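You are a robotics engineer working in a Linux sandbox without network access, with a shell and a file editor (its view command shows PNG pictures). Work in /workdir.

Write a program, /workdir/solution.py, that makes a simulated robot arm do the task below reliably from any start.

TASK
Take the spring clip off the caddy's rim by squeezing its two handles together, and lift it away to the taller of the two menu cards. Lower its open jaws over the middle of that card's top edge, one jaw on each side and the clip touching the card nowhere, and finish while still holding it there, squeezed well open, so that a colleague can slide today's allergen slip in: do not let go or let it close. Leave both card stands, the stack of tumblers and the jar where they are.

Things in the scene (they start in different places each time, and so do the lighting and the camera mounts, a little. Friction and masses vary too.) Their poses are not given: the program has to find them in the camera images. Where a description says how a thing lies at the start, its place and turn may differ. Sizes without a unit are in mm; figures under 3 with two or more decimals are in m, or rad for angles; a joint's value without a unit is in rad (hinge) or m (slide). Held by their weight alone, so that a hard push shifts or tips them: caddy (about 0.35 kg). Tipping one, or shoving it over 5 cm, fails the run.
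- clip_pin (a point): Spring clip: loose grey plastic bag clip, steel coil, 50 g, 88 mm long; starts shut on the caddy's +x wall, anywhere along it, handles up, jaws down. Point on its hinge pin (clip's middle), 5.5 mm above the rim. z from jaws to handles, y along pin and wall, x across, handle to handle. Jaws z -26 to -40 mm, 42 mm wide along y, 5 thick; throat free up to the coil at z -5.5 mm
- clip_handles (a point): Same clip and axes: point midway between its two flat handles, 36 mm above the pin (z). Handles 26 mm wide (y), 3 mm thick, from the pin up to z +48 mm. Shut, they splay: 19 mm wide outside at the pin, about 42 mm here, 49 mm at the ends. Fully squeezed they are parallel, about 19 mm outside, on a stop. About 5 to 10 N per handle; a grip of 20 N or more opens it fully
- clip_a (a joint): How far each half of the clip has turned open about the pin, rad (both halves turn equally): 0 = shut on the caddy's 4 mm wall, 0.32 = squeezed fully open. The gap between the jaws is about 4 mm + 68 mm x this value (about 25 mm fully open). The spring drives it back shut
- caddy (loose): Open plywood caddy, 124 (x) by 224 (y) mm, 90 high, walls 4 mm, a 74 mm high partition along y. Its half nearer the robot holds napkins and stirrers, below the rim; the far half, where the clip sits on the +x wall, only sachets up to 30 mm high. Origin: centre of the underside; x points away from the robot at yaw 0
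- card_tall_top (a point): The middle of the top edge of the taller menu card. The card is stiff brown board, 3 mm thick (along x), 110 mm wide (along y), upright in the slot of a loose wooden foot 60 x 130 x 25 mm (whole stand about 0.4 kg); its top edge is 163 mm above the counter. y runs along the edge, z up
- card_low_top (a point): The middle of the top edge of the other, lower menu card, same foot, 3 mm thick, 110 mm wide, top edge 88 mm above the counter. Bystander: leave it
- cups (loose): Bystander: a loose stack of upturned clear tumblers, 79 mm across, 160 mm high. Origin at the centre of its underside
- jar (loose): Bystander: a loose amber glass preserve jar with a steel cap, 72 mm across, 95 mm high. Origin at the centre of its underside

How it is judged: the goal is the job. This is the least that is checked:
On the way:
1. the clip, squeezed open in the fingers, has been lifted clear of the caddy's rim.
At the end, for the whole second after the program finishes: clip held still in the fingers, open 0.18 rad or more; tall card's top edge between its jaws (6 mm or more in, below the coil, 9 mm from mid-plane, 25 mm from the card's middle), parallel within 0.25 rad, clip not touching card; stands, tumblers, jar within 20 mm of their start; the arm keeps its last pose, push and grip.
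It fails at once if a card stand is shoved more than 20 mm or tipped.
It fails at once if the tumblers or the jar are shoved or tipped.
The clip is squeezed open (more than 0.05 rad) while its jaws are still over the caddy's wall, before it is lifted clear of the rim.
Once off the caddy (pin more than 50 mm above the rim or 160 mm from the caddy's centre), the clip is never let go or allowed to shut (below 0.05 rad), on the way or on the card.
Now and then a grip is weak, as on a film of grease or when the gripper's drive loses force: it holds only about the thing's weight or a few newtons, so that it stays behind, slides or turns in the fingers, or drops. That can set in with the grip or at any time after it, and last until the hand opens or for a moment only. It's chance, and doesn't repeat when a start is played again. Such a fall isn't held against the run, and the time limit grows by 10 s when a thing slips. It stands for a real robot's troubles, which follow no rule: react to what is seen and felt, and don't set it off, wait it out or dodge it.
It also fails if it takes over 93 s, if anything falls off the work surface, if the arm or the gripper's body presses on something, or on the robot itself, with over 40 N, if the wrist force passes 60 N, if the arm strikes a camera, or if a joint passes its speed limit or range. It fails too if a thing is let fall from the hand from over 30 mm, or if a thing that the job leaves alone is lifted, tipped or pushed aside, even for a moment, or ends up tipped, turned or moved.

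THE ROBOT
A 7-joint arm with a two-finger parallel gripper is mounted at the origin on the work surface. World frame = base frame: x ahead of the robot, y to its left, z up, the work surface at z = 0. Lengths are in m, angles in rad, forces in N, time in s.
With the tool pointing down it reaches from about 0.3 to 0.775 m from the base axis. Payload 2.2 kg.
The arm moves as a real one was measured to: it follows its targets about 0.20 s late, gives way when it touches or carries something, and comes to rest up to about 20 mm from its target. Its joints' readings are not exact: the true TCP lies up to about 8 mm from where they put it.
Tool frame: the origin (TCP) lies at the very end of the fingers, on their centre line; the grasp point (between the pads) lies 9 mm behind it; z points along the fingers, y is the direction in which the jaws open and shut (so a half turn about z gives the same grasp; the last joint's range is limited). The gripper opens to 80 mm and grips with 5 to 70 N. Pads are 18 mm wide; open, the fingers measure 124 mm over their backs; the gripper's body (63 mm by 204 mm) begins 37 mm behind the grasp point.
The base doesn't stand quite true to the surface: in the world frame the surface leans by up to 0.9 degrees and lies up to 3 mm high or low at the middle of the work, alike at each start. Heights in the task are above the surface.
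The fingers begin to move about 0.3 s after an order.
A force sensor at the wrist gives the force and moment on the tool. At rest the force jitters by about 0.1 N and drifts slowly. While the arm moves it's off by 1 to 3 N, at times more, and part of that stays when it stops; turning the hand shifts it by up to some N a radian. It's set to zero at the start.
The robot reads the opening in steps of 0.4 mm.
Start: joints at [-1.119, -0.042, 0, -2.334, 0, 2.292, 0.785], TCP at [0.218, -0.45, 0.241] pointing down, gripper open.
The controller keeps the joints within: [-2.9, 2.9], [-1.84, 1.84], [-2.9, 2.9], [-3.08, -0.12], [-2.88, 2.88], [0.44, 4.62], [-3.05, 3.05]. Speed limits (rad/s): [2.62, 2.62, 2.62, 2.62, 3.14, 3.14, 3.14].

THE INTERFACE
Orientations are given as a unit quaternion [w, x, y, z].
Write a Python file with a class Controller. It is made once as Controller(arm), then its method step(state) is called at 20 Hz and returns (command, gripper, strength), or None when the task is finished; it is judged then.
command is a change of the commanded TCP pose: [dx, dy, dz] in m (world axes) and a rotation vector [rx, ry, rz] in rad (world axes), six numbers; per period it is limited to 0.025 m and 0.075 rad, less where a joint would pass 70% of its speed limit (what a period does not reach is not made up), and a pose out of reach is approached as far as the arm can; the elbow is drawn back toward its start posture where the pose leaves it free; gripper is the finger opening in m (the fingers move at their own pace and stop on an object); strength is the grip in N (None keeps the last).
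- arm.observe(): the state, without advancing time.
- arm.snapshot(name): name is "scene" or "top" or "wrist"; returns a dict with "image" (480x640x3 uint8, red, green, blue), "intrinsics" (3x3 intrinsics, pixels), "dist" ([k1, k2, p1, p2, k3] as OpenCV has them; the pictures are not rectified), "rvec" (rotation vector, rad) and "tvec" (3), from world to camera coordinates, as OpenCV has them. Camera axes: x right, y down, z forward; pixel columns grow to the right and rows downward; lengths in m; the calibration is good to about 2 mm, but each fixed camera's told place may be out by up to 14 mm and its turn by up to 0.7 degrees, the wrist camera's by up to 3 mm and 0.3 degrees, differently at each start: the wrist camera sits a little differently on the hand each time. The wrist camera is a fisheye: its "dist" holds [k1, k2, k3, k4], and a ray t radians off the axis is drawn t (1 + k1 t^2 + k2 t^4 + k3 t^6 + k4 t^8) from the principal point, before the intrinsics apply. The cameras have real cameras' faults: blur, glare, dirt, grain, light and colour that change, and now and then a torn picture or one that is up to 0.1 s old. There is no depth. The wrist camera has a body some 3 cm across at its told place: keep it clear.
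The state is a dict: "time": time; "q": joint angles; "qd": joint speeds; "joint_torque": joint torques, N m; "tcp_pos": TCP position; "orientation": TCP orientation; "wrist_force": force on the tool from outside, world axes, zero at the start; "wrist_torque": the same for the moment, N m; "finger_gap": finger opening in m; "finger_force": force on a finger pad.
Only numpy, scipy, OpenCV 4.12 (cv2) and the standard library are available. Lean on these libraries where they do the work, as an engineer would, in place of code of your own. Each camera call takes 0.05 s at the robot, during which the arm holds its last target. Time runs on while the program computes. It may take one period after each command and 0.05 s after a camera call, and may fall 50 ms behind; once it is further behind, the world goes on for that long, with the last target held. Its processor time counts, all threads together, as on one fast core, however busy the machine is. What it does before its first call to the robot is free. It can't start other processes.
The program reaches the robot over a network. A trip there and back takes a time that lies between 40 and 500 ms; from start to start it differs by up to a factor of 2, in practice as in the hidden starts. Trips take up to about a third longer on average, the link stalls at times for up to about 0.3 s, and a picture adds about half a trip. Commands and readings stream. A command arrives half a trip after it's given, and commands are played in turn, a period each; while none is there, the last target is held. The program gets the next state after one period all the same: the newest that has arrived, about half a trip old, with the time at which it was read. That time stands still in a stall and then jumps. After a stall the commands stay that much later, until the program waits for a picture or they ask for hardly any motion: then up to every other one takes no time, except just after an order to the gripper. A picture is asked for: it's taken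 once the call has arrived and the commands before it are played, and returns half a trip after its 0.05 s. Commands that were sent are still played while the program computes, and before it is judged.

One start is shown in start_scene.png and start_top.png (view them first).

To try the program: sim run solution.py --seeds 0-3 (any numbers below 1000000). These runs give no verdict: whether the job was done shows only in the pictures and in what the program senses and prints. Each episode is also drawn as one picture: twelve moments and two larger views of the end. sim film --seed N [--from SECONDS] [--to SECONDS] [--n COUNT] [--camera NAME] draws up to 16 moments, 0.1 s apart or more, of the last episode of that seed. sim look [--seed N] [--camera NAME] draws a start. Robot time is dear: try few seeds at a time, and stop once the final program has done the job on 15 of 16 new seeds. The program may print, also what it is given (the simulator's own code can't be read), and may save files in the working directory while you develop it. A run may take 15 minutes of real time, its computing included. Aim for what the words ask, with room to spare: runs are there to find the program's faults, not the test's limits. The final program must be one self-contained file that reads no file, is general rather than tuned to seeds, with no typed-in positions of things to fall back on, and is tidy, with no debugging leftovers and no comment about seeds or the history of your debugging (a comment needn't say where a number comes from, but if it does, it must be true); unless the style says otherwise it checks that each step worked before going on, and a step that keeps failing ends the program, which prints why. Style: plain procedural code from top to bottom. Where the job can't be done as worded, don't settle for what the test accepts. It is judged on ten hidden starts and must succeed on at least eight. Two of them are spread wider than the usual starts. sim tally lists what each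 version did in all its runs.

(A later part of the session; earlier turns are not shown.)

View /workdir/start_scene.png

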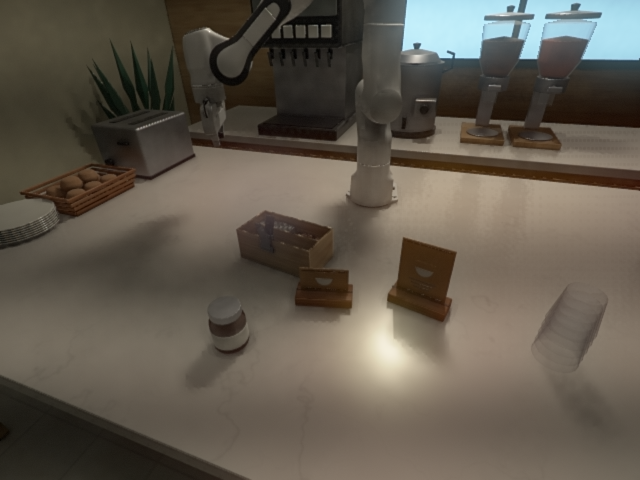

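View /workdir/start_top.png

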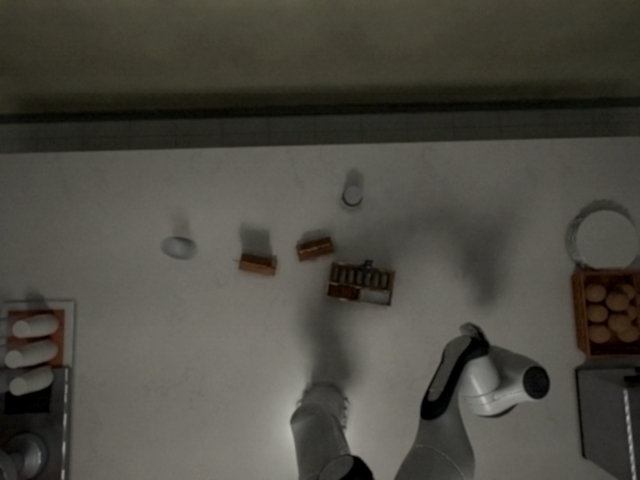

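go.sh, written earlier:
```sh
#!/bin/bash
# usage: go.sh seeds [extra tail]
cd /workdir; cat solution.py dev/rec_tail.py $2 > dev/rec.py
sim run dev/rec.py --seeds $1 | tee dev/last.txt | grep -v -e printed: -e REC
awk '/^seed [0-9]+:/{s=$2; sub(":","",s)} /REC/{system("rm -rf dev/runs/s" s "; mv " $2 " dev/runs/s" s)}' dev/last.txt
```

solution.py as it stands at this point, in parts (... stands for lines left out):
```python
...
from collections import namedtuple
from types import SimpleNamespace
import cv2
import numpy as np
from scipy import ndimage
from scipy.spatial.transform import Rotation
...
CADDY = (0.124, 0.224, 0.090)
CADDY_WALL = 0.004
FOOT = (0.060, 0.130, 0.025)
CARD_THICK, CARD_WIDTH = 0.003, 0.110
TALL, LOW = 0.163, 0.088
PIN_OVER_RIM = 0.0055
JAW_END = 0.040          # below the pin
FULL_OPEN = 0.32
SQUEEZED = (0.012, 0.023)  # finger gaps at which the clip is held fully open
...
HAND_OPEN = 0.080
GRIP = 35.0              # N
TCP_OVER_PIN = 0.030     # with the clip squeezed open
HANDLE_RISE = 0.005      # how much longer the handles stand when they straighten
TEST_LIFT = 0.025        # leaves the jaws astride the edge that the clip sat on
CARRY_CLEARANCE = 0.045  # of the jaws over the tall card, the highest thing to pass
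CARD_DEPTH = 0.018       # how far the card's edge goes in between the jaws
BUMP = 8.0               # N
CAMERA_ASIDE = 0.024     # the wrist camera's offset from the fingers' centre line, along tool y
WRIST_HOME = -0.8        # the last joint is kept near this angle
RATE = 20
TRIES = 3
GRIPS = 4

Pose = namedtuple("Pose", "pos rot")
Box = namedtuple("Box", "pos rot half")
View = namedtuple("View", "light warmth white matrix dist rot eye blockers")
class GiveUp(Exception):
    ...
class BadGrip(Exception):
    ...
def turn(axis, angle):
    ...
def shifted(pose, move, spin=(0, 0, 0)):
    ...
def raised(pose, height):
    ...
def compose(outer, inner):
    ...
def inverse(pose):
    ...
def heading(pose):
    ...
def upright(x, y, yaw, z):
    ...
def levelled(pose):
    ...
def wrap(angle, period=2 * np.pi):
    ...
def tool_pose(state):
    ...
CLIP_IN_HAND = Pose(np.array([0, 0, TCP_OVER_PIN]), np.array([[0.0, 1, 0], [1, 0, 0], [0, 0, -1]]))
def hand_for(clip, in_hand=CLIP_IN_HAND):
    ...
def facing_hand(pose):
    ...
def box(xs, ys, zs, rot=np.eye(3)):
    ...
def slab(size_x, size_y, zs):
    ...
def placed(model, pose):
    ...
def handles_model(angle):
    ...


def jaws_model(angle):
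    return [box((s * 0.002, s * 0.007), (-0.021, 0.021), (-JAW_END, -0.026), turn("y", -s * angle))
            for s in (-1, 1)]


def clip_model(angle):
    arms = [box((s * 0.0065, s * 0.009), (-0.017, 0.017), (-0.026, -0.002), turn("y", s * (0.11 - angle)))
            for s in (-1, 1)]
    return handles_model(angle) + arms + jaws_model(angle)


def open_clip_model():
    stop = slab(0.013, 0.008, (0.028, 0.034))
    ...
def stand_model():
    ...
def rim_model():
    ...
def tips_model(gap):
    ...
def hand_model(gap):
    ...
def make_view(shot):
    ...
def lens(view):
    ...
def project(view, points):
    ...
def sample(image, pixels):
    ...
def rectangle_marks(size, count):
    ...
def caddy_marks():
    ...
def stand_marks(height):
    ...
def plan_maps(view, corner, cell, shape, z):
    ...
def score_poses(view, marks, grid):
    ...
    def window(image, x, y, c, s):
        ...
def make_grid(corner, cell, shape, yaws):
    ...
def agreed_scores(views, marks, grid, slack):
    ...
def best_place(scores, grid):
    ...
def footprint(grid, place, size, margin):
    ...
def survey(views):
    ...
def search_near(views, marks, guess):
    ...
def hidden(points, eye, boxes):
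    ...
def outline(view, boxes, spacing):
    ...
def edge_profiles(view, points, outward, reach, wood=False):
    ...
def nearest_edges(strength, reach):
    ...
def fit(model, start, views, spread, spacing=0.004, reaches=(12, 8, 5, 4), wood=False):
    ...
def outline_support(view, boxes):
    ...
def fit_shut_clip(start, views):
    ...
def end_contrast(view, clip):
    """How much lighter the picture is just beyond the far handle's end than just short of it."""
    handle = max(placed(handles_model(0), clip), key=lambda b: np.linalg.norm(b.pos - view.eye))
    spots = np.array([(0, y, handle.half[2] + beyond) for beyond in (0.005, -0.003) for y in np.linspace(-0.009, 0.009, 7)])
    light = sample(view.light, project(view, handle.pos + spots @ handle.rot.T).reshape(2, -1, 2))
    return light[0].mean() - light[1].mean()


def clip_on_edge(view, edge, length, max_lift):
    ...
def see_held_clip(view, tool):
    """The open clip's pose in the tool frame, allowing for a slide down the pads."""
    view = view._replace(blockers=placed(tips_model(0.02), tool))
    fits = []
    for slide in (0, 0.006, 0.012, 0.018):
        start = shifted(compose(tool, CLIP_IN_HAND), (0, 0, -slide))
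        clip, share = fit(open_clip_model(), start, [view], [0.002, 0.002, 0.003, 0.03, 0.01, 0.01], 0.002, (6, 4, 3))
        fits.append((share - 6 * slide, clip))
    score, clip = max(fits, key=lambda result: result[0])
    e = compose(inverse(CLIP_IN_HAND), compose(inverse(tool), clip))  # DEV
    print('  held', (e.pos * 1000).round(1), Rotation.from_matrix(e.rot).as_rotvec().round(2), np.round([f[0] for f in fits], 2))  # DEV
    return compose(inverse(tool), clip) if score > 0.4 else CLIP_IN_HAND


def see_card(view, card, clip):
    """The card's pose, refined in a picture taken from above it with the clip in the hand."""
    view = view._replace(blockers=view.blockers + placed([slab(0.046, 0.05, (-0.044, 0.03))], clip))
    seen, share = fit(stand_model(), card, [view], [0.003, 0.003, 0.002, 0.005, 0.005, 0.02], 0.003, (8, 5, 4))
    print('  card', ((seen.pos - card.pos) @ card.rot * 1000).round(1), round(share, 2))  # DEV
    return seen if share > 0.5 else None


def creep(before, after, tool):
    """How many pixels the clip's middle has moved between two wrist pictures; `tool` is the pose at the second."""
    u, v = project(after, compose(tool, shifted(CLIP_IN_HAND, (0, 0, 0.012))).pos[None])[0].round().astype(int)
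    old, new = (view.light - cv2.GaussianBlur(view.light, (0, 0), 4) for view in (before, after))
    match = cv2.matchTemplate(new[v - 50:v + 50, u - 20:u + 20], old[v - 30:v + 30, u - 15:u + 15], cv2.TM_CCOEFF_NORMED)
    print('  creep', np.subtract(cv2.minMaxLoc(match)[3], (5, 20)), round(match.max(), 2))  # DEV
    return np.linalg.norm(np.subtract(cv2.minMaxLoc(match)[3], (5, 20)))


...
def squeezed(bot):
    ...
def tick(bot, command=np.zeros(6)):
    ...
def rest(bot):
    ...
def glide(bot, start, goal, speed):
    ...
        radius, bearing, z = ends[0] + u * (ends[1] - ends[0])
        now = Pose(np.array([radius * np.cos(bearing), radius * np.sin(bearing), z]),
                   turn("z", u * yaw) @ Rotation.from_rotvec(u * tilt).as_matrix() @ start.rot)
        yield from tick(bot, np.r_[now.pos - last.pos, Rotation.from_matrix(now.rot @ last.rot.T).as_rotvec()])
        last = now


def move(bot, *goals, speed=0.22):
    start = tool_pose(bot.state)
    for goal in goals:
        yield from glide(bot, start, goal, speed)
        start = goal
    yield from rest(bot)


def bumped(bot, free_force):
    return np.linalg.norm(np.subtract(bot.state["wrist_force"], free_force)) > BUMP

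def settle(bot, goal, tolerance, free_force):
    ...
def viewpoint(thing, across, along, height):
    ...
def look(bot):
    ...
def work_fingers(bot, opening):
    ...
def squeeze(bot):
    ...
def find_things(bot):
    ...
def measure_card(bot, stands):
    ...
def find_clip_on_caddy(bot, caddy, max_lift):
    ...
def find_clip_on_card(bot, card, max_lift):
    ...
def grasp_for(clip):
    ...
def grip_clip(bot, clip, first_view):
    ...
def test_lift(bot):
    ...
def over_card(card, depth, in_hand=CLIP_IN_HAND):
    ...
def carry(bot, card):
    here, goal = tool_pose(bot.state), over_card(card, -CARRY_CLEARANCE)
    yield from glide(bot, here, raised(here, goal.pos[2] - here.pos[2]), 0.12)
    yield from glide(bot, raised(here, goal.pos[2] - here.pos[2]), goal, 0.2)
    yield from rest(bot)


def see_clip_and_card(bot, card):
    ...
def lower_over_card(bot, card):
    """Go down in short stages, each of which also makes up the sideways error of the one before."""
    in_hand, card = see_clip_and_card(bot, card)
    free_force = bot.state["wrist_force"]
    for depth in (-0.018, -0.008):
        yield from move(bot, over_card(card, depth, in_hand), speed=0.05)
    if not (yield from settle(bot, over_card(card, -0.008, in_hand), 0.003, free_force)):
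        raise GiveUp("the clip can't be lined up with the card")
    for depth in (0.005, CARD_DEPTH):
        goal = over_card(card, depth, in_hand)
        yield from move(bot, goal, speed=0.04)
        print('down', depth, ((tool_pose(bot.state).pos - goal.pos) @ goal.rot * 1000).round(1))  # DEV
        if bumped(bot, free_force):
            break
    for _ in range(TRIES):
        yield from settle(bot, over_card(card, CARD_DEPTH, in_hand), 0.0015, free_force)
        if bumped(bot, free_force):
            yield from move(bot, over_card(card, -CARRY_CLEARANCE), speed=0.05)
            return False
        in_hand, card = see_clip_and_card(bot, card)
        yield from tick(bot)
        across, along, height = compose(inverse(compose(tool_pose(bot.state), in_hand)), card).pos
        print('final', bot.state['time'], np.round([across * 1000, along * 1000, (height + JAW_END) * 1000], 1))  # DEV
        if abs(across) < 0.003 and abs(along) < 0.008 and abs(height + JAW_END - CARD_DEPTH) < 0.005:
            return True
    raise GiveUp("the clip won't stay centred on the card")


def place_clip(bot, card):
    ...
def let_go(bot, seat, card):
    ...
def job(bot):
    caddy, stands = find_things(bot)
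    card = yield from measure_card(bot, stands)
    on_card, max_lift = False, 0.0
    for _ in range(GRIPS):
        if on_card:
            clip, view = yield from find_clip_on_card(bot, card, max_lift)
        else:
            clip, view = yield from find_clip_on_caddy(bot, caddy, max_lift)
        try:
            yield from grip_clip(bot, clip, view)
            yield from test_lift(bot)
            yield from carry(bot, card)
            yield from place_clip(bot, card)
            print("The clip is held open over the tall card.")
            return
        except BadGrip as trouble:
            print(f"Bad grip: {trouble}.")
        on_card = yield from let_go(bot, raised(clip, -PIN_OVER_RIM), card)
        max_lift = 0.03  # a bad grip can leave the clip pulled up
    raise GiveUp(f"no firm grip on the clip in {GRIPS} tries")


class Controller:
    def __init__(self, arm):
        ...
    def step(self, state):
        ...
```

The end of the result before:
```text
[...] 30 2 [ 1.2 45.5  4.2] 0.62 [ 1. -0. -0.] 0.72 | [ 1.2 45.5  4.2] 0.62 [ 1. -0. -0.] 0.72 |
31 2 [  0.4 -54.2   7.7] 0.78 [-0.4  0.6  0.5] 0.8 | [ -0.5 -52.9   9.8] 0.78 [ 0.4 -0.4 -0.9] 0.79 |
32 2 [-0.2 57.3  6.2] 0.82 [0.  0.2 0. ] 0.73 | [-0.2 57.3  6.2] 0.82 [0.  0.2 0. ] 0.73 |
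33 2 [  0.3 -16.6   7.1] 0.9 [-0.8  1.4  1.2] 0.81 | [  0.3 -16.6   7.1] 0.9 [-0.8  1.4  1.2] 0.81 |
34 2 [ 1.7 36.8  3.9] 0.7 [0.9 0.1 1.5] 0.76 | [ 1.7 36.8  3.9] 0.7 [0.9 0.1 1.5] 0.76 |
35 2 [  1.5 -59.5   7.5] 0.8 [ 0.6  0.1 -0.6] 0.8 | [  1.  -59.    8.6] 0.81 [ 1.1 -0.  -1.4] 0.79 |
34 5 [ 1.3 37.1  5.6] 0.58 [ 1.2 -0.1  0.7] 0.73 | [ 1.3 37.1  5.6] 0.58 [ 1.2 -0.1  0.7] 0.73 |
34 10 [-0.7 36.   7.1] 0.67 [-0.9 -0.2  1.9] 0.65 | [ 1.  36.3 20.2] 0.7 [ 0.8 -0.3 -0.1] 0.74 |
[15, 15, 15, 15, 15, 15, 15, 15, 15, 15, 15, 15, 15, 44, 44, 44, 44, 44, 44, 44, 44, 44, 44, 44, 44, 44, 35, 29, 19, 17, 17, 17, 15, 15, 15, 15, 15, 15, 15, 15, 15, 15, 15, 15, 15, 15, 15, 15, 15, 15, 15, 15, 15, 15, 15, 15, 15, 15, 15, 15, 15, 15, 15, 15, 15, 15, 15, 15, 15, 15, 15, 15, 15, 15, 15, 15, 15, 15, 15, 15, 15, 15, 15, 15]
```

```bash
cd /workdir; cp solution.py dev/with_prints.py; sed -i '/# DEV$/d' solution.py; python3 - <<'E'
s=open('solution.py').read()
def rep(a,b):
    global s
    assert s.count(a)==1,a
    s=s.replace(a,b)
rep('''def clip_model(angle):
''','''def clip_model(angle):
    """Handles, jaws and the arms that join the jaws to the pin."""
''')
rep('''abs(height + JAW_END - CARD_DEPTH) < 0.005:
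            return True''','''abs(height + JAW_END - CARD_DEPTH) < 0.005:
            print(f"Holding the clip open over the tall card: edge {(height + JAW_END) * 1000:.0f} mm in, "
                  f"{abs(across) * 1000:.1f} mm off the mid-plane, {abs(along) * 1000:.0f} mm off the middle.")
            return True''')
rep('            print("The clip is held open over the tall card.")\n','')
rep('''    """Go down in short stages, each of which also makes up the sideways error of the one before."""''','''    """Go down in short stages, each of which also makes up the sideways error of the one before.

    Returns False, back at the carrying height, if the clip ran into something.
    """''')
rep('''        goal = over_card(card, depth, in_hand)
        yield from move(bot, goal, speed=0.04)''','''        yield from move(bot, over_card(card, depth, in_hand), speed=0.04)''')
rep('''    yield from glide(bot, here, raised(here, goal.pos[2] - here.pos[2]), 0.12)
    yield from glide(bot, raised(here, goal.pos[2] - here.pos[2]), goal, 0.2)''','''    above = raised(here, goal.pos[2] - here.pos[2])
    yield from glide(bot, here, above, 0.12)
    yield from glide(bot, above, goal, 0.2)''')
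rep('''def move(bot, *goals, speed=0.22):
    start = tool_pose(bot.state)
    for goal in goals:
        yield from glide(bot, start, goal, speed)
        start = goal
''','''def move(bot, goal, speed=0.22):
    yield from glide(bot, tool_pose(bot.state), goal, speed)
''')
rep('''    spots = np.array([(0, y, handle.half[2] + beyond) for beyond in (0.005, -0.003) for y in np.linspace(-0.009, 0.009, 7)])''','''    spots = np.array([(0, y, handle.half[2] + beyond)
                      for beyond in (0.005, -0.003) for y in np.linspace(-0.009, 0.009, 7)])''')
rep('''    match = cv2.matchTemplate(new[v - 50:v + 50, u - 20:u + 20], old[v - 30:v + 30, u - 15:u + 15], cv2.TM_CCOEFF_NORMED)''','''    area, patch = new[v - 50:v + 50, u - 20:u + 20], old[v - 30:v + 30, u - 15:u + 15]
    match = cv2.matchTemplate(area, patch, cv2.TM_CCOEFF_NORMED)''')
rep('''"""The open clip's pose in the tool frame, allowing for a slide down the pads."""''','''"""The open clip's pose in the tool frame, allowing for a slide down the pads; as planned if it can't be seen."""''')
rep('''in a picture taken from above it with the clip in the hand."""''','''in a picture taken from above it with the clip in the hand, or None."""''')
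rep("BUMP = 8.0               # N","BUMP = 8.0               # N; a change of wrist force that means contact")
rep("RATE = 20\nTRIES = 3\nGRIPS = 4\n","RATE = 20                # Hz\nTRIES = 3                # for a look or a descent\nGRIPS = 4                # tries at gripping the clip\n")
open('solution.py','w').write(s)
E
sed -n '395,700p' solution.py; awk 'length>120' solution.py; grep -n -i -e seed -e DEV solution.py; (echo "FAULTS=('weak','stay')"; cat dev/fault.py) > dev/f1.py; dev/go.sh 34 dev/f1.py | grep -v gap
```

```text
                                           for p in nudged]))
            gap, weight = nearest_edges(strength, reach)
            gaps.append(gap)
            trust.append(weight)
        if not slopes:
            return start, 0.0
        slopes, gaps, trust = np.vstack(slopes), np.concatenate(gaps), np.concatenate(trust)
        step = np.zeros(6)
        for scale in reach / np.array([1, 2, 3, 3, 3]):
            weights = trust / (1 + ((gaps - slopes @ step) / scale) ** 2) ** 2 / 9
            step = np.linalg.solve(slopes.T * weights @ slopes + np.diag(spread ** -2),
                                   slopes.T @ (weights * gaps) - total / spread ** 2)
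        total = total + step
    return shifted(start, total[:3], total[3:]), np.mean((abs(gaps - slopes @ step) < 2) & (trust > 0))


def outline_support(view, boxes):
    points, outward = outline(view, boxes, 0.005)
    if len(points) == 0:
        return 0.0
    return np.tanh(edge_profiles(view, points, outward, 2)[2].max(1) / 0.08).mean()


def fit_shut_clip(start, views):
    return fit(handles_model(0), start, views, [0.003] * 3 + [0.01] * 3, 0.003, (6, 5, 4))


def end_contrast(view, clip):
    """How much lighter the picture is just beyond the far handle's end than just short of it."""
    handle = max(placed(handles_model(0), clip), key=lambda b: np.linalg.norm(b.pos - view.eye))
    spots = np.array([(0, y, handle.half[2] + beyond)
                      for beyond in (0.005, -0.003) for y in np.linspace(-0.009, 0.009, 7)])
    light = sample(view.light, project(view, handle.pos + spots @ handle.rot.T).reshape(2, -1, 2))
    return light[0].mean() - light[1].mean()


def clip_on_edge(view, edge, length, max_lift):
    """Search along an edge for the shut clip, seated or pulled up by as much as `max_lift`."""
    model = handles_model(0) + jaws_model(0)
    seats = [shifted(edge, (0, y, PIN_OVER_RIM)) for y in np.arange(0.015 - length / 2, length / 2 - 0.014, 0.003)]
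    warmth = sample(view.warmth, project(view, np.array([seat.pos for seat in seats]))[None])[0]
    support = np.max([[outline_support(view, placed(model, raised(seat, lift))) for seat in seats]
                      for lift in np.arange(0, max_lift + 0.001, 0.01)], axis=0)
    seat = seats[np.argmax(support - 0.5 * ndimage.uniform_filter1d(warmth, 7))]
    heights = [raised(seat, lift) for lift in np.arange(-0.002, max_lift + 0.003, 0.002)]
    return fit_shut_clip(max(heights, key=lambda clip: end_contrast(view, clip)), [view])


def see_held_clip(view, tool):
    """The open clip's pose in the tool frame, allowing for a slide down the pads; as planned if it can't be seen."""
    view = view._replace(blockers=placed(tips_model(0.02), tool))
    fits = []
    for slide in (0, 0.006, 0.012, 0.018):
        start = shifted(compose(tool, CLIP_IN_HAND), (0, 0, -slide))
        clip, share = fit(open_clip_model(), start, [view], [0.002, 0.002, 0.003, 0.03, 0.01, 0.01], 0.002, (6, 4, 3))
        fits.append((share - 6 * slide, clip))
    score, clip = max(fits, key=lambda result: result[0])
    return compose(inverse(tool), clip) if score > 0.4 else CLIP_IN_HAND


def see_card(view, card, clip):
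    """The card's pose, refined in a picture taken from above it with the clip in the hand, or None."""
    view = view._replace(blockers=view.blockers + placed([slab(0.046, 0.05, (-0.044, 0.03))], clip))
    seen, share = fit(stand_model(), card, [view], [0.003, 0.003, 0.002, 0.005, 0.005, 0.02], 0.003, (8, 5, 4))
    return seen if share > 0.5 else None


def creep(before, after, tool):
    """How many pixels the clip's middle has moved between two wrist pictures; `tool` is the pose at the second."""
    u, v = project(after, compose(tool, shifted(CLIP_IN_HAND, (0, 0, 0.012))).pos[None])[0].round().astype(int)
    old, new = (view.light - cv2.GaussianBlur(view.light, (0, 0), 4) for view in (before, after))
    area, patch = new[v - 50:v + 50, u - 20:u + 20], old[v - 30:v + 30, u - 15:u + 15]
    match = cv2.matchTemplate(area, patch, cv2.TM_CCOEFF_NORMED)
    return np.linalg.norm(np.subtract(cv2.minMaxLoc(match)[3], (5, 20)))


# ---------------------------------------------------------------- moving and looking

def squeezed(bot):
    return SQUEEZED[0] < bot.state["finger_gap"] < SQUEEZED[1]


def tick(bot, command=np.zeros(6)):
    """Send one command. If the hold on the clip changes, stop and see whether the fingers regain it."""
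    yield command, bot.opening, GRIP
    if bot.holding and not squeezed(bot):
        yield from squeeze(bot)


def rest(bot):
    """Wait until the last commands have arrived and the arm has stopped."""
    since = bot.state["time"]
    for _ in range(3 * RATE):
        yield from tick(bot)
        if bot.state["time"] - since > 0.7 and np.abs(bot.state["qd"]).max() < 0.015:
            return


def glide(bot, start, goal, speed):
    """Command a smooth move, on an arc about the base, turning the way the last joint has room for."""
    ends = np.array([(np.hypot(*p[:2]), np.arctan2(p[1], p[0]), p[2]) for p in (start.pos, goal.pos)])
    yaw = wrap(heading(goal) - heading(start))
    last_joint = bot.state["q"][6] + ends[1, 1] - ends[0, 1] - yaw
    yaw += 2 * np.pi * round((last_joint - WRIST_HOME) / (2 * np.pi))
    tilt = Rotation.from_matrix(turn("z", -yaw) @ goal.rot @ start.rot.T).as_rotvec()
    seconds = max(np.linalg.norm(goal.pos - start.pos) / speed, (abs(yaw) + np.linalg.norm(tilt)) / 0.95)
    count = max(3, int(np.ceil(seconds * RATE)))
    last = start
    for u in np.arange(1, count + 1) / count:
        u = u * u * (3 - 2 * u)
        radius, bearing, z = ends[0] + u * (ends[1] - ends[0])
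        now = Pose(np.array([radius * np.cos(bearing), radius * np.sin(bearing), z]),
                   turn("z", u * yaw) @ Rotation.from_rotvec(u * tilt).as_matrix() @ start.rot)
        yield from tick(bot, np.r_[now.pos - last.pos, Rotation.from_matrix(now.rot @ last.rot.T).as_rotvec()])
        last = now


def move(bot, goal, speed=0.22):
    yield from glide(bot, tool_pose(bot.state), goal, speed)
    yield from rest(bot)


def bumped(bot, free_force):
    return np.linalg.norm(np.subtract(bot.state["wrist_force"], free_force)) > BUMP


def settle(bot, goal, tolerance, free_force):
    """Make up what the arm stops short by. Returns whether it got there without pressing on anything."""
    for attempt in range(5):
        if bumped(bot, free_force):
            return False
        error = compose(inverse(goal), tool_pose(bot.state))
        miss = np.linalg.norm(error.pos * (0.6, 1, 0.6)) + 0.05 * Rotation.from_matrix(error.rot).magnitude()
        if miss < tolerance * (1 + attempt / 4):
            return True
        if attempt < 4:
            yield from move(bot, goal, speed=0.06)
    return False


def viewpoint(thing, across, along, height):
    """A hand pose beside a thing, drawn in to where the arm reaches."""
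    hand = hand_for(shifted(levelled(thing), (across, along, 0)))
    radius = np.hypot(*hand.pos[:2])
    return Pose(np.r_[hand.pos[:2] * np.clip(radius, 0.32, 0.74) / radius, height], hand.rot)


def look(bot):
    """A wrist picture. The open fingertips show how the camera really sits on the hand."""
    view = make_view(bot.arm.snapshot("wrist"))
    bot.state = bot.arm.observe()
    tool, gap = tool_pose(bot.state), bot.state["finger_gap"]
    hand = placed(hand_model(gap), tool)
    if gap > HAND_OPEN - 0.003:
        tips, share = fit(tips_model(gap), tool, [view._replace(blockers=hand[1:3])],
                          [0.002] * 3 + [1e-4] * 3, 0.002, (10, 6, 4))
        if share > 0.6:
            bot.camera_offsets.append((tool.pos - tips.pos) @ tool.rot)
    offset = np.median(bot.camera_offsets, axis=0) if bot.camera_offsets else np.zeros(3)
    return view._replace(eye=view.eye + tool.rot @ offset, blockers=hand)


def work_fingers(bot, opening):
    """Order an opening and wait until the fingers have stopped."""
    bot.opening, since, gaps = opening, bot.state["time"], []
    for _ in range(4 * RATE):
        yield from tick(bot)
        gaps.append(bot.state["finger_gap"])
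        if bot.state["time"] - since > 1.3 and np.ptp(gaps[-7:]) < 0.0005:
            return


def squeeze(bot):
    bot.holding = False
    yield from work_fingers(bot, 0.0)
    if not squeezed(bot):
        raise BadGrip(f"the fingers stand {bot.state['finger_gap'] * 1000:.0f} mm apart")
    bot.holding = True


# ---------------------------------------------------------------- the steps of the job

def find_things(bot):
    for _ in range(TRIES):
        found = survey([make_view(bot.arm.snapshot(name)) for name in ("top", "scene")])
        if found:
            return found
    raise GiveUp("the fixed cameras don't show the caddy and both stands")


def measure_card(bot, stands):
    """Look at a stand from both sides; return the tall card's top edge."""
    for guess in stands + stands[:1]:
        stand = facing_hand(upright(*guess, TALL))
        sides = [viewpoint(stand, across, -0.02, 0.26) for across in (0.08, -0.12)]
        views = []
        for side in sorted(sides, key=lambda p: -p.pos[1]):
            yield from move(bot, side)
            views.append(look(bot))
        guess = np.r_[guess[:2], heading(stand)]
        place, as_tall = search_near(views, stand_marks(TALL), guess)
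        _, as_low = search_near(views, stand_marks(LOW), guess)
        card, share = fit(stand_model(), upright(*place, TALL), views, [0.01] * 3 + [0.015, 0.015, 0.05])
        if as_tall > as_low and share > 0.45:
            return card
    raise GiveUp("the wrist camera can't make out the tall card")


def find_clip_on_caddy(bot, caddy, max_lift):
    """Look from over the caddy, where the clip's outer handle stands out against the counter."""
    to_wall = ((CADDY[0] - CADDY_WALL) / 2, 0, 0)
    for inset, along in ((0.095, -0.03), (0.075, -0.07), (0.11, 0.0)):
        rim = upright(*caddy, CADDY[2])
        wall = facing_hand(shifted(rim, to_wall))
        inward = -np.sign(wall.rot[:, 0] @ rim.rot[:, 0])
        yield from move(bot, viewpoint(wall, inward * inset - CAMERA_ASIDE, along, 0.235))
        view = look(bot)
        caddy, _ = search_near([view], caddy_marks(), caddy)
        rim, rim_share = fit(rim_model(), upright(*caddy, CADDY[2]), [view],
                             [0.01, 0.01, 0.015, 0.015, 0.015, 0.05], 0.006, (14, 10, 6, 4), wood=True)
        clip, share = clip_on_edge(view, shifted(rim, to_wall), CADDY[1], max_lift)
        if rim_share > 0.55 and share > 0.5:
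            return facing_hand(clip), view
    raise GiveUp("the clip is not to be seen on the caddy's wall")


def find_clip_on_card(bot, card, max_lift):
    for across in (0.07, -0.12):
        yield from move(bot, viewpoint(card, across, -0.03, card.pos[2] + 0.13))
        view = look(bot)
        clip, share = clip_on_edge(view, card, CARD_WIDTH, max_lift)
        if share > 0.5:
            return clip, view
    raise GiveUp("the clip has fallen and is not to be seen on the card")


def grasp_for(clip):
    return raised(hand_for(levelled(clip)), -HANDLE_RISE)


def grip_clip(bot, clip, first_view):
    """Bring the open fingers down beside the handles and squeeze the clip open."""
    yield from move(bot, raised(grasp_for(clip), 0.05))
    clip, share = fit_shut_clip(clip, [first_view, look(bot)])
    if share < 0.55:
        raise BadGrip("the clip is not where it seemed to be")
    free_force = bot.state["wrist_force"]
    yield from settle(bot, raised(grasp_for(clip), 0.045), 0.007, free_force)
    yield from move(bot, grasp_for(clip), speed=0.06)
    closer, share = fit_shut_clip(clip, [look(bot)])
    if not (yield from settle(bot, grasp_for(closer if share > 0.55 else clip), 0.002, free_force)):
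        raise BadGrip("the fingers can't get down beside the handles")
    yield from squeeze(bot)


def test_lift(bot):
    """Lift a little and check that the clip comes along; if it slides, seat it again."""
    before, seated = look(bot), tool_pose(bot.state)
    yield from move(bot, raised(seated, TEST_LIFT), speed=0.04)
    after = look(bot)
    if creep(before, after, tool_pose(bot.state)) > 2.5:
        yield from move(bot, raised(seated, 0.003), speed=0.04)
        raise BadGrip("the clip slides in the fingers")


def over_card(card, depth, in_hand=CLIP_IN_HAND):
    """The hand pose that has the card's edge `depth` in between the jaws."""
    return hand_for(raised(levelled(card), JAW_END - depth), in_hand)


def carry(bot, card):
    here, goal = tool_pose(bot.state), over_card(card, -CARRY_CLEARANCE)
    above = raised(here, goal.pos[2] - here.pos[2])
    yield from glide(bot, here, above, 0.12)
    yield from glide(bot, above, goal, 0.2)
    yield from rest(bot)


def see_clip_and_card(bot, card):
    for _ in range(TRIES):
        view = look(bot)
        tool = tool_pose(bot.state)
        in_hand = see_held_clip(view, tool)
        seen = see_card(view, card, compose(tool, in_hand))
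        if seen:
            return in_hand, seen
    raise GiveUp("the card is not to be seen under the clip")


def lower_over_card(bot, card):
    """Go down in short stages, each of which also makes up the sideways error of the one before.

    Returns False, back at the carrying height, if the clip ran into something.
    """
    in_hand, card = see_clip_and_card(bot, card)
    free_force = bot.state["wrist_force"]
    for depth in (-0.018, -0.008):
        yield from move(bot, over_card(card, depth, in_hand), speed=0.05)
    if not (yield from settle(bot, over_card(card, -0.008, in_hand), 0.003, free_force)):
        raise GiveUp("the clip can't be lined up with the card")
    for depth in (0.005, CARD_DEPTH):
        yield from move(bot, over_card(card, depth, in_hand), speed=0.04)
        if bumped(bot, free_force):
            break
    for _ in range(TRIES):
        yield from settle(bot, over_card(card, CARD_DEPTH, in_hand), 0.0015, free_force)
seed 34: ran (83.39 s, 2.64 s of it while the program computed)
  peaks (forces smoothed over 0.04 s; joint_speed as a share of its limit): {'wrist_N': 6.67, 'joint_speed': 0.37}
    FAULT weak 24.1833
    Bad grip: the fingers stand 46 mm apart.
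    FAULT stay 42.3583
    Bad grip: the clip slides in the fingers.
    Holding the clip open over the tall card: edge 18 mm in, 1.6 mm off the mid-plane, 1 mm off the middle.
seed 34 drawn, picture: /workdir/pics/film_33_34.png
1 run
```

```bash
cd /workdir; sed -i 's/- since > 0.7 and/- since > 0.85 and/' solution.py; md5sum solution.py; sim run solution.py --seeds 100-107 | grep -v printed:
```

```text
f78c915e2a8e6803a00c85ea9ef5f2e2  solution.py
seed 100: ran (49.7 s, 1.05 s of it while the program computed)
  peaks (forces smoothed over 0.04 s; joint_speed as a share of its limit): {'wrist_N': 5.14, 'joint_speed': 0.4}
    Holding the clip open over the tall card: edge 19 mm in, 1.8 mm off the mid-plane, 0 mm off the middle.
seed 101: ran (48.62 s, 0.93 s of it while the program computed)
  peaks (forces smoothed over 0.04 s; joint_speed as a share of its limit): {'wrist_N': 6.04, 'joint_speed': 0.47}
    Holding the clip open over the tall card: edge 20 mm in, 2.0 mm off the mid-plane, 0 mm off the middle.
seed 102: ran (38.0 s, 1.02 s of it while the program computed)
  peaks (forces smoothed over 0.04 s; joint_speed as a share of its limit): {'wrist_N': 4.94, 'joint_speed': 0.43}
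    Holding the clip open over the tall card: edge 17 mm in, 0.3 mm off the mid-plane, 0 mm off the middle.
seed 103: ran (47.53 s, 0.93 s of it while the program computed)
  peaks (forces smoothed over 0.04 s; joint_speed as a share of its limit): {'wrist_N': 5.68, 'joint_speed': 0.56}
    Holding the clip open over the tall card: edge 19 mm in, 1.0 mm off the mid-plane, 2 mm off the middle.
seed 104: ran (53.73 s, 1.1 s of it while the program computed)
  peaks (forces smoothed over 0.04 s; joint_speed as a share of its limit): {'wrist_N': 5.56, 'joint_speed': 0.34}
    Holding the clip open over the tall card: edge 14 mm in, 1.6 mm off the mid-plane, 2 mm off the middle.
seed 105: ran (45.71 s, 0.99 s of it while the program computed)
  peaks (forces smoothed over 0.04 s; joint_speed as a share of its limit): {'wrist_N': 5.37, 'joint_speed': 0.33}
    Holding the clip open over the tall card: edge 17 mm in, 1.2 mm off the mid-plane, 2 mm off the middle.
seed 106: ran (50.13 s, 0.93 s of it while the program computed)
  peaks (forces smoothed over 0.04 s; joint_speed as a share of its limit): {'wrist_N': 7.1, 'joint_speed': 0.35}
    Holding the clip open over the tall card: edge 18 mm in, 0.8 mm off the mid-plane, 2 mm off the middle.
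seed 107: ran (51.81 s, 0.83 s of it while the program computed)
  peaks (forces smoothed over 0.04 s; joint_speed as a share of its limit): {'wrist_N': 6.07, 'joint_speed': 0.38}
    Holding the clip open over the tall card: edge 18 mm in, 1.5 mm off the mid-plane, 2 mm off the middle.
seed 100 drawn, picture: /workdir/pics/film_41_100.png
seed 101 drawn, picture: /workdir/pics/film_41_101.png
seed 102 drawn, picture: /workdir/pics/film_41_102.png
seed 103 drawn, picture: /workdir/pics/film_41_103.png
seed 104 drawn, picture: /workdir/pics/film_41_104.png
seed 105 drawn, picture: /workdir/pics/film_41_105.png
seed 106 drawn, picture: /workdir/pics/film_41_106.png
seed 107 drawn, picture: /workdir/pics/film_41_107.png
8 run
```

```bash
cd /workdir; sim run solution.py --seeds 108-115 | grep -v -e printed: -e drawn; cat > dev/mont.py <<'E'
import cv2,numpy as np,glob,sys
o=[]
for k in range(int(sys.argv[1]),int(sys.argv[2])+1):
    im=cv2.imread(sorted(glob.glob(f'/workdir/pics/film_*_{k}.png'))[-1])
    w=cv2.resize(im[835:995,215:355],(236,270),interpolation=cv2.INTER_CUBIC)
    a=np.hstack([im[40:175,30:280],im[490:625,930:1180]]); a=np.vstack([im[40:175,30:280],im[490:625,930:1180]])
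    t=np.hstack([w,a]); t=np.clip(t*1.3,0,255).astype('uint8'); cv2.putText(t,str(k),(5,20),0,.7,(0,255,255),2); o.append(t)
cv2.imwrite('/workdir/t.png',np.vstack([np.hstack(o[i:i+4]) for i in range(0,len(o),4)]))
E
python3 dev/mont.py 100 115
```

View /workdir/t.png

```text
seed 108: ran (44.99 s, 0.89 s of it while the program computed)
  peaks (forces smoothed over 0.04 s; joint_speed as a share of its limit): {'wrist_N': 5.45, 'joint_speed': 0.32}
    Holding the clip open over the tall card: edge 18 mm in, 1.9 mm off the mid-plane, 0 mm off the middle.
seed 109: ran (49.1 s, 0.68 s of it while the program computed)
  peaks (forces smoothed over 0.04 s; joint_speed as a share of its limit): {'wrist_N': 7.28, 'joint_speed': 0.39}
    Holding the clip open over the tall card: edge 18 mm in, 0.2 mm off the mid-plane, 1 mm off the middle.
seed 110: ran (47.6 s, 0.97 s of it while the program computed)
  peaks (forces smoothed over 0.04 s; joint_speed as a share of its limit): {'wrist_N': 4.3, 'joint_speed': 0.27}
    Holding the clip open over the tall card: edge 18 mm in, 1.4 mm off the mid-plane, 2 mm off the middle.
seed 111: ran (53.98 s, 0.97 s of it while the program computed)
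  peaks (forces smoothed over 0.04 s; joint_speed as a share of its limit): {'wrist_N': 6.35, 'joint_speed': 0.36}
    Holding the clip open over the tall card: edge 18 mm in, 2.1 mm off the mid-plane, 2 mm off the middle.
seed 112: ran (47.98 s, 1.0 s of it while the program computed)
  peaks (forces smoothed over 0.04 s; joint_speed as a share of its limit): {'wrist_N': 6.81, 'joint_speed': 0.36}
    Holding the clip open over the tall card: edge 18 mm in, 2.1 mm off the mid-plane, 0 mm off the middle.
seed 113: ran (47.07 s, 0.92 s of it while the program computed)
  peaks (forces smoothed over 0.04 s; joint_speed as a share of its limit): {'wrist_N': 6.23, 'joint_speed': 0.37}
    Holding the clip open over the tall card: edge 20 mm in, 1.2 mm off the mid-plane, 2 mm off the middle.
seed 114: ran (45.56 s, 0.92 s of it while the program computed)
  peaks (forces smoothed over 0.04 s; joint_speed as a share of its limit): {'wrist_N': 6.11, 'joint_speed': 0.32}
    Holding the clip open over the tall card: edge 17 mm in, 1.9 mm off the mid-plane, 2 mm off the middle.
seed 115: ran (48.19 s, 0.82 s of it while the program computed)
  peaks (forces smoothed over 0.04 s; joint_speed as a share of its limit): {'wrist_N': 7.29, 'joint_speed': 0.4}
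    Holding the clip open over the tall card: edge 17 mm in, 2.0 mm off the mid-plane, 1 mm off the middle.
8 run
```

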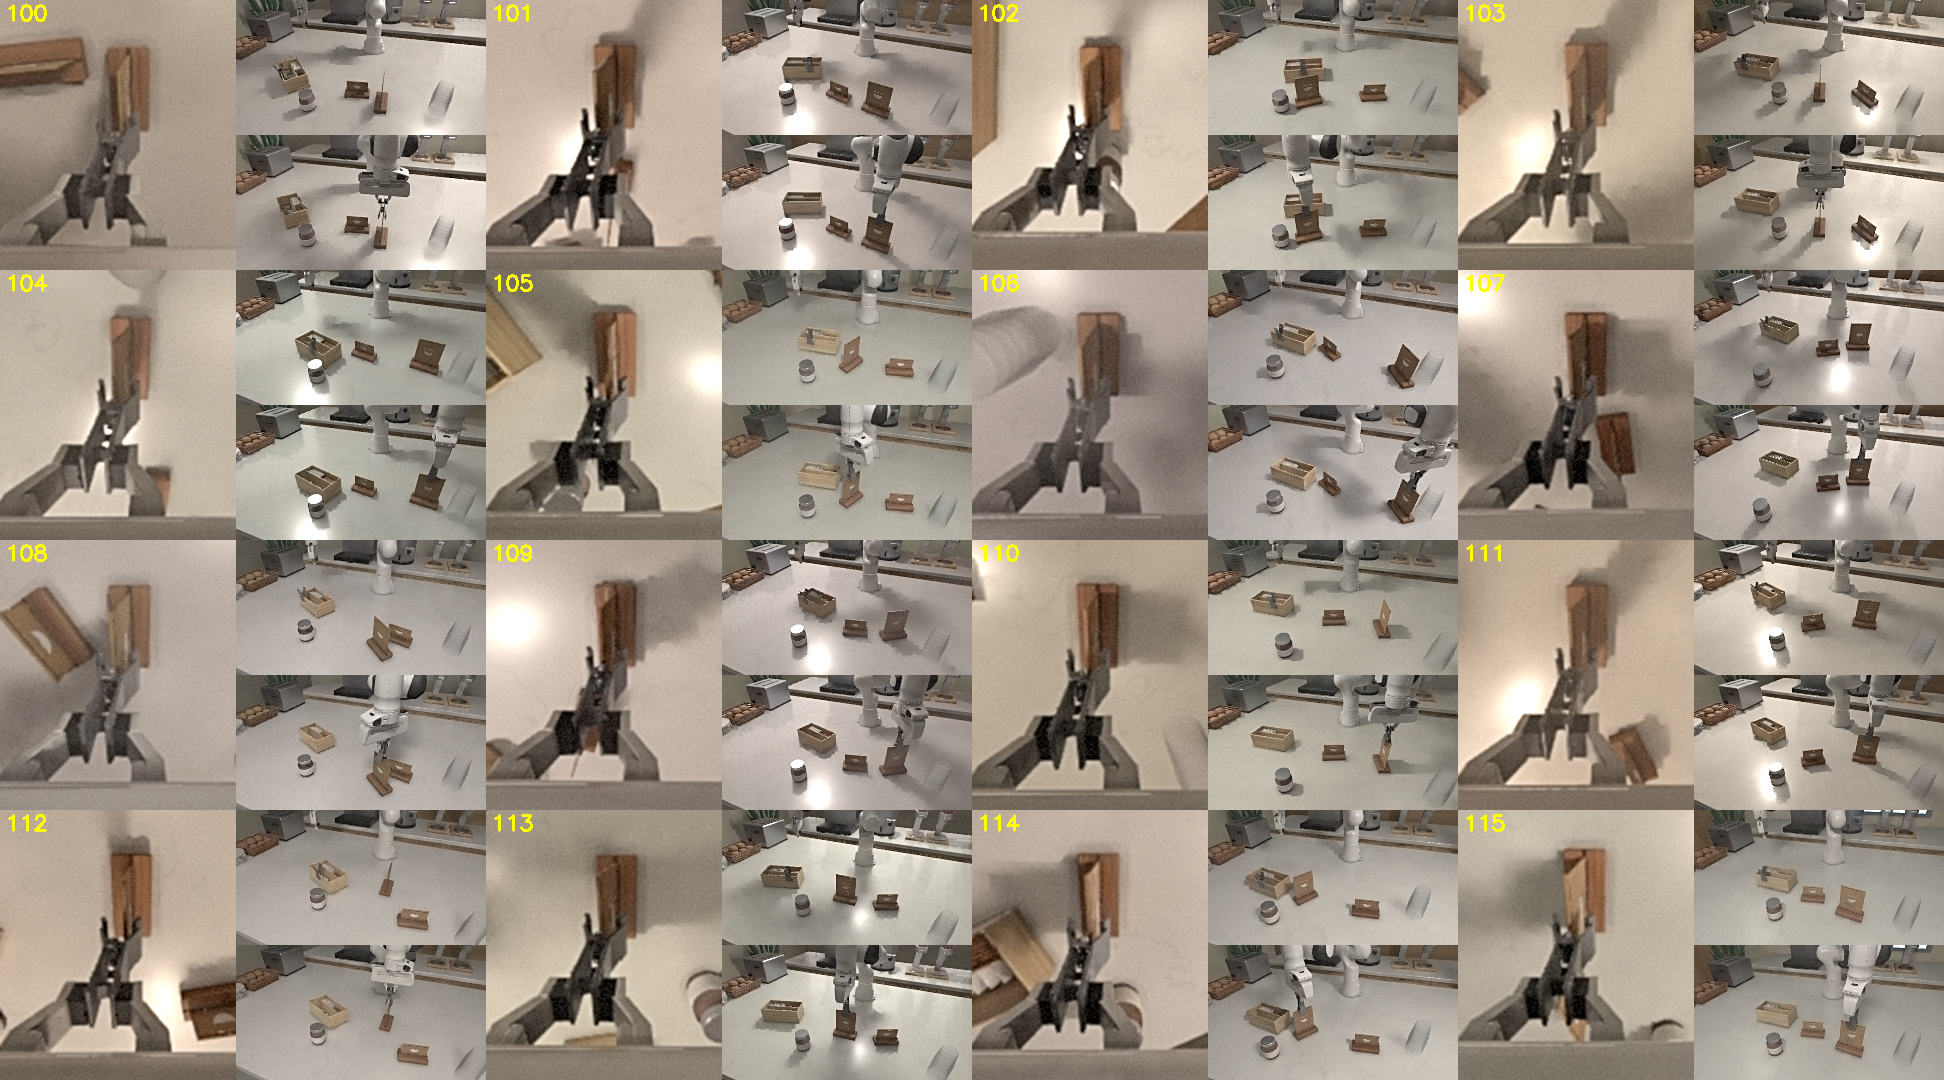

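```bash
cd /workdir; a=$(sim film --seed 103 --from 47.3 --to 47.5 --n 1 --camera scene | grep -o '/workdir.*png'); b=$(sim film --seed 102 --from 16 --to 26 --n 6 --camera scene | grep -o '/workdir.*png'); python3 -c "
import cv2,numpy as np
a=cv2.imread('$a');b=cv2.imread('$b');print(a.shape,b.shape)
h,w=a.shape[:2]; c=a[int(.3*h):int(.68*h),int(.42*w):int(.62*w)]
c=cv2.resize(c,None,fx=800/c.shape[0],fy=800/c.shape[0],interpolation=cv2.INTER_CUBIC); b=cv2.resize(b,None,fx=800/b.shape[0],fy=800/b.shape[0])
cv2.imwrite('t.png',np.hstack([c[:799],b[:799]]))"; sim tally; md5sum solution.py
```

View /workdir/t.png

```text
(450, 1200, 3) (600, 1200, 3)
version 1, dev/probe1.py: 1 runs, on seeds 1; peak wrist force 1 N, highest fall 0 mm, largest shift of a thing to be left alone 0 mm
version 2, dev/probe2.py: 12 runs, on seeds 2-13; peak wrist force 0 N, highest fall 0 mm, largest shift of a thing to be left alone 0 mm
version 3, dev/probe3.py: 3 runs, on seeds 6,9,13; peak wrist force 3 N, highest fall 0 mm, largest shift of a thing to be left alone 0 mm
version 4, dev/rec.py: 2 runs, on seeds 1,7; peak wrist force 6 N, highest fall 0 mm, largest shift of a thing to be left alone 0 mm
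version 5, dev/rec.py: 8 runs, on seeds 20-27; peak wrist force 7 N, highest fall 0 mm, largest shift of a thing to be left alone 0 mm
version 6, dev/rec.py: 4 runs, on seeds 30-33; peak wrist force 6 N, highest fall 0 mm, largest shift of a thing to be left alone 0 mm
version 7, dev/rec.py: 1 runs, on seeds 34; peak wrist force 8 N, highest fall 0 mm, largest shift of a thing to be left alone 0 mm
version 8, dev/rec.py: 1 runs, on seeds 35; peak wrist force 6 N, highest fall 0 mm, largest shift of a thing to be left alone 1 mm
version 9, dev/rec.py: 1 runs, on seeds 34; peak wrist force 7 N, highest fall 0 mm, largest shift of a thing to be left alone 0 mm
version 10, solution.py as it stands: 16 runs, on seeds 100-115; peak wrist force 7 N, highest fall 0 mm, largest shift of a thing to be left alone 0 mm
f78c915e2a8e6803a00c85ea9ef5f2e2  solution.py
```

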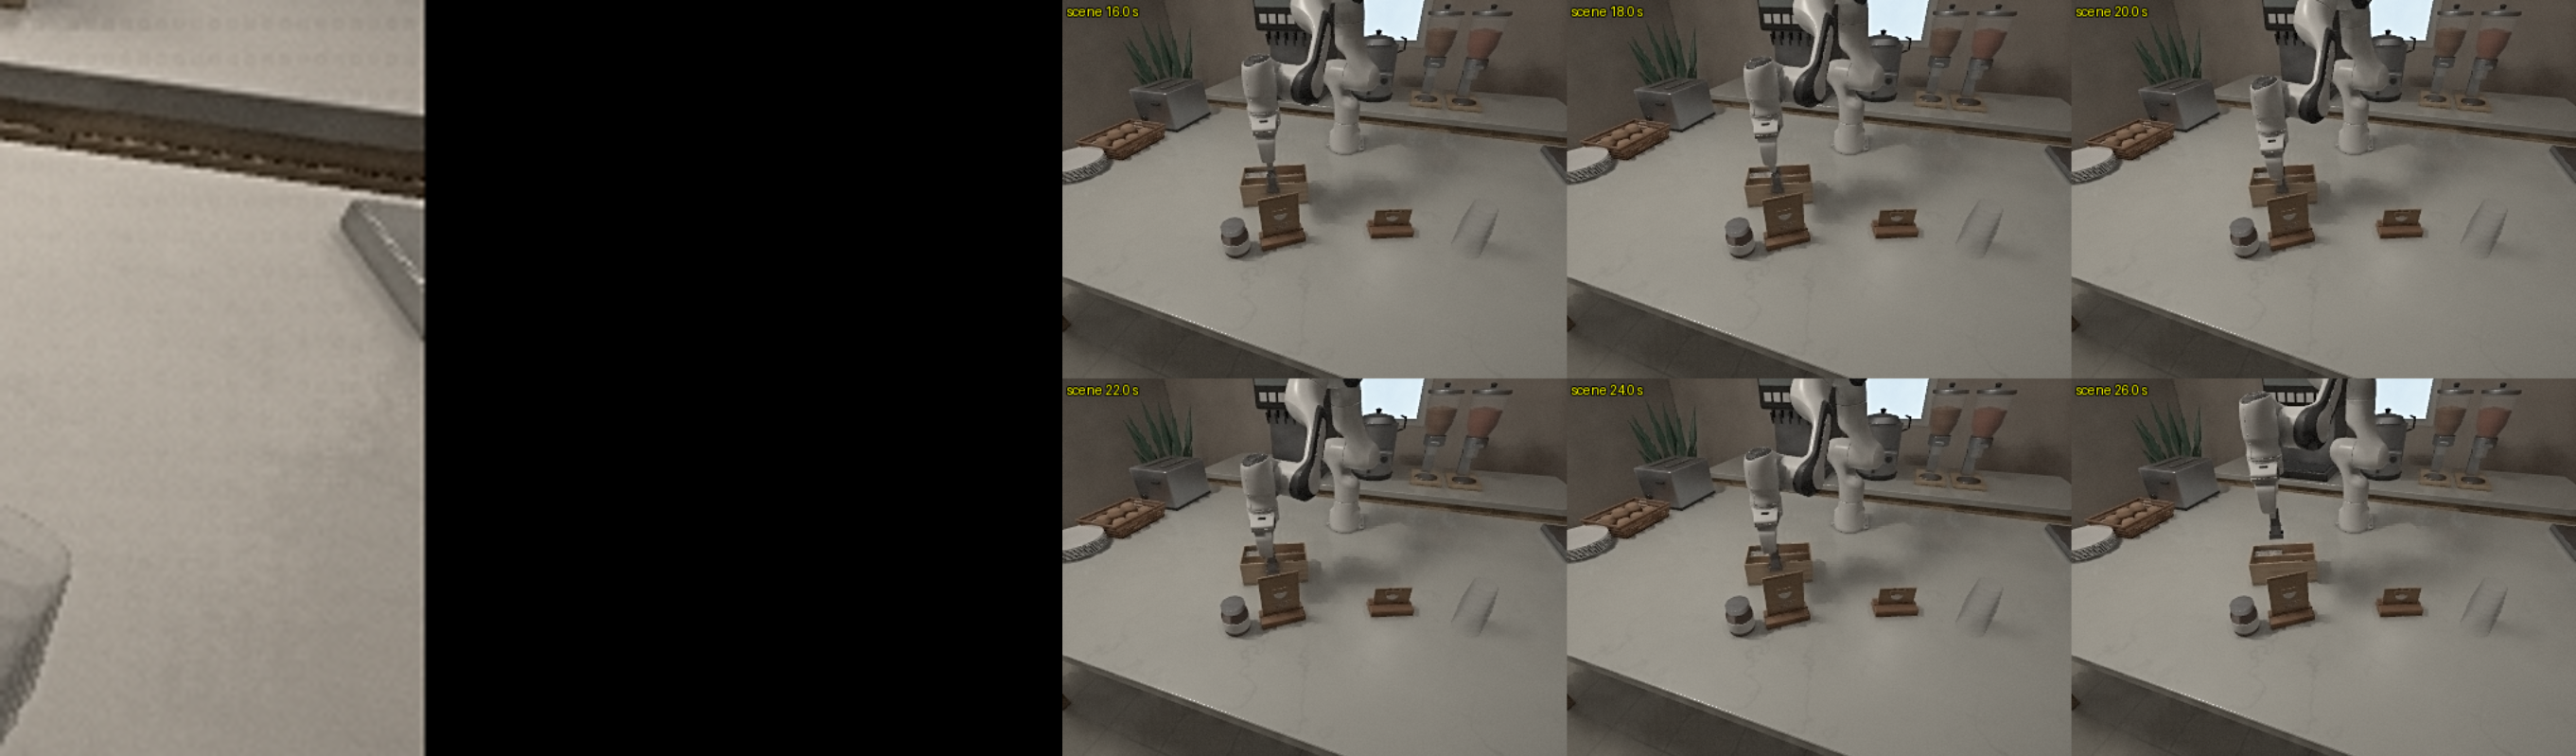

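```bash
cd /workdir; o=""; for s in "103 47.3" "100 49.5" "104 53.5"; do set -- $s; o="$o $(sim film --seed $1 --from $2 --n 1 --camera scene | grep -o '/workdir.*png')"; done; python3 -c "
import cv2,numpy as np,sys
o=[]
for f,(x,y) in zip(sys.argv[1:],((310,210),(352,250),(440,235))):
    c=cv2.imread(f)[y-60:y+60,x-45:x+45]; o.append(cv2.resize(c,None,fx=6,fy=6,interpolation=cv2.INTER_CUBIC))
cv2.imwrite('t.png',np.hstack(o))" $o
```

View /workdir/t.png

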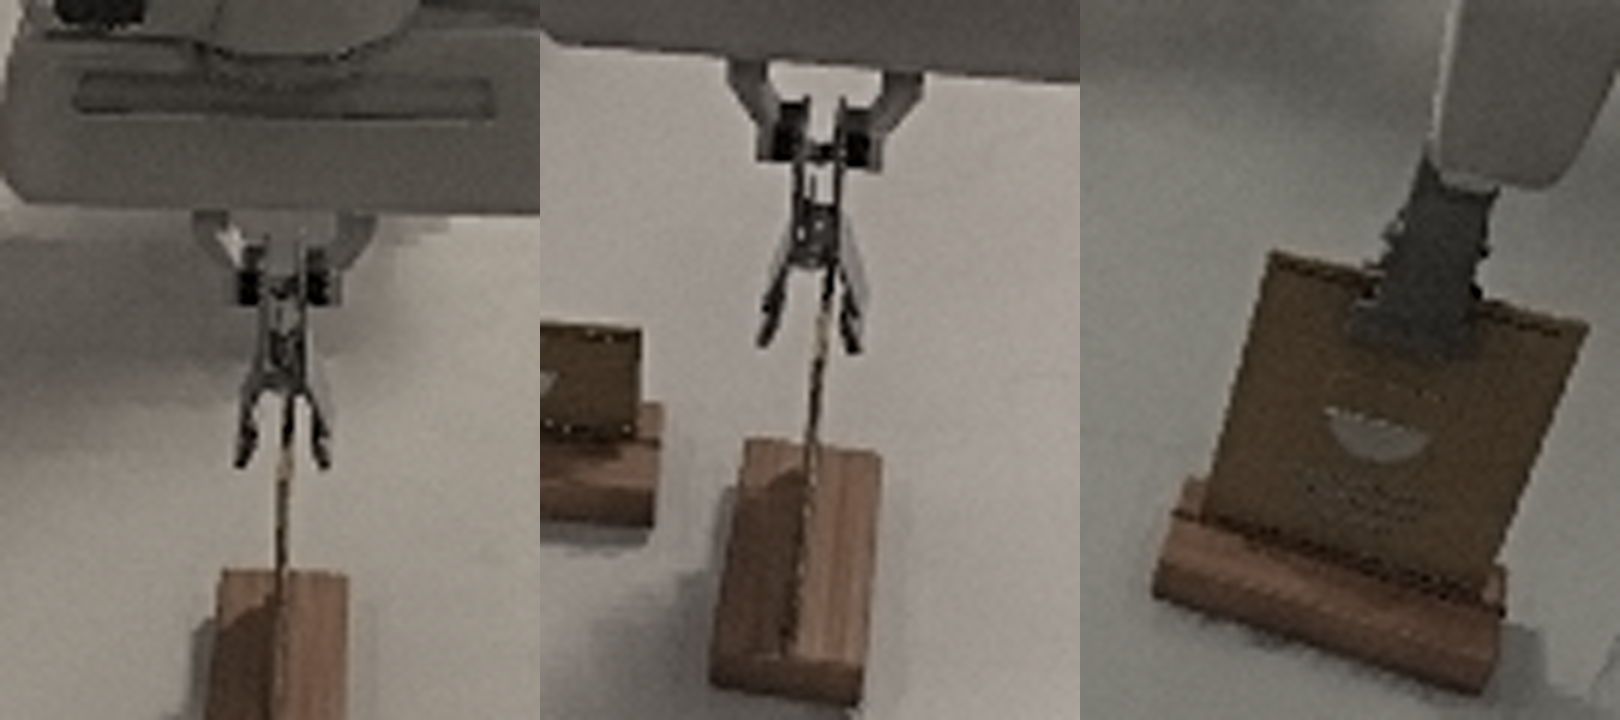

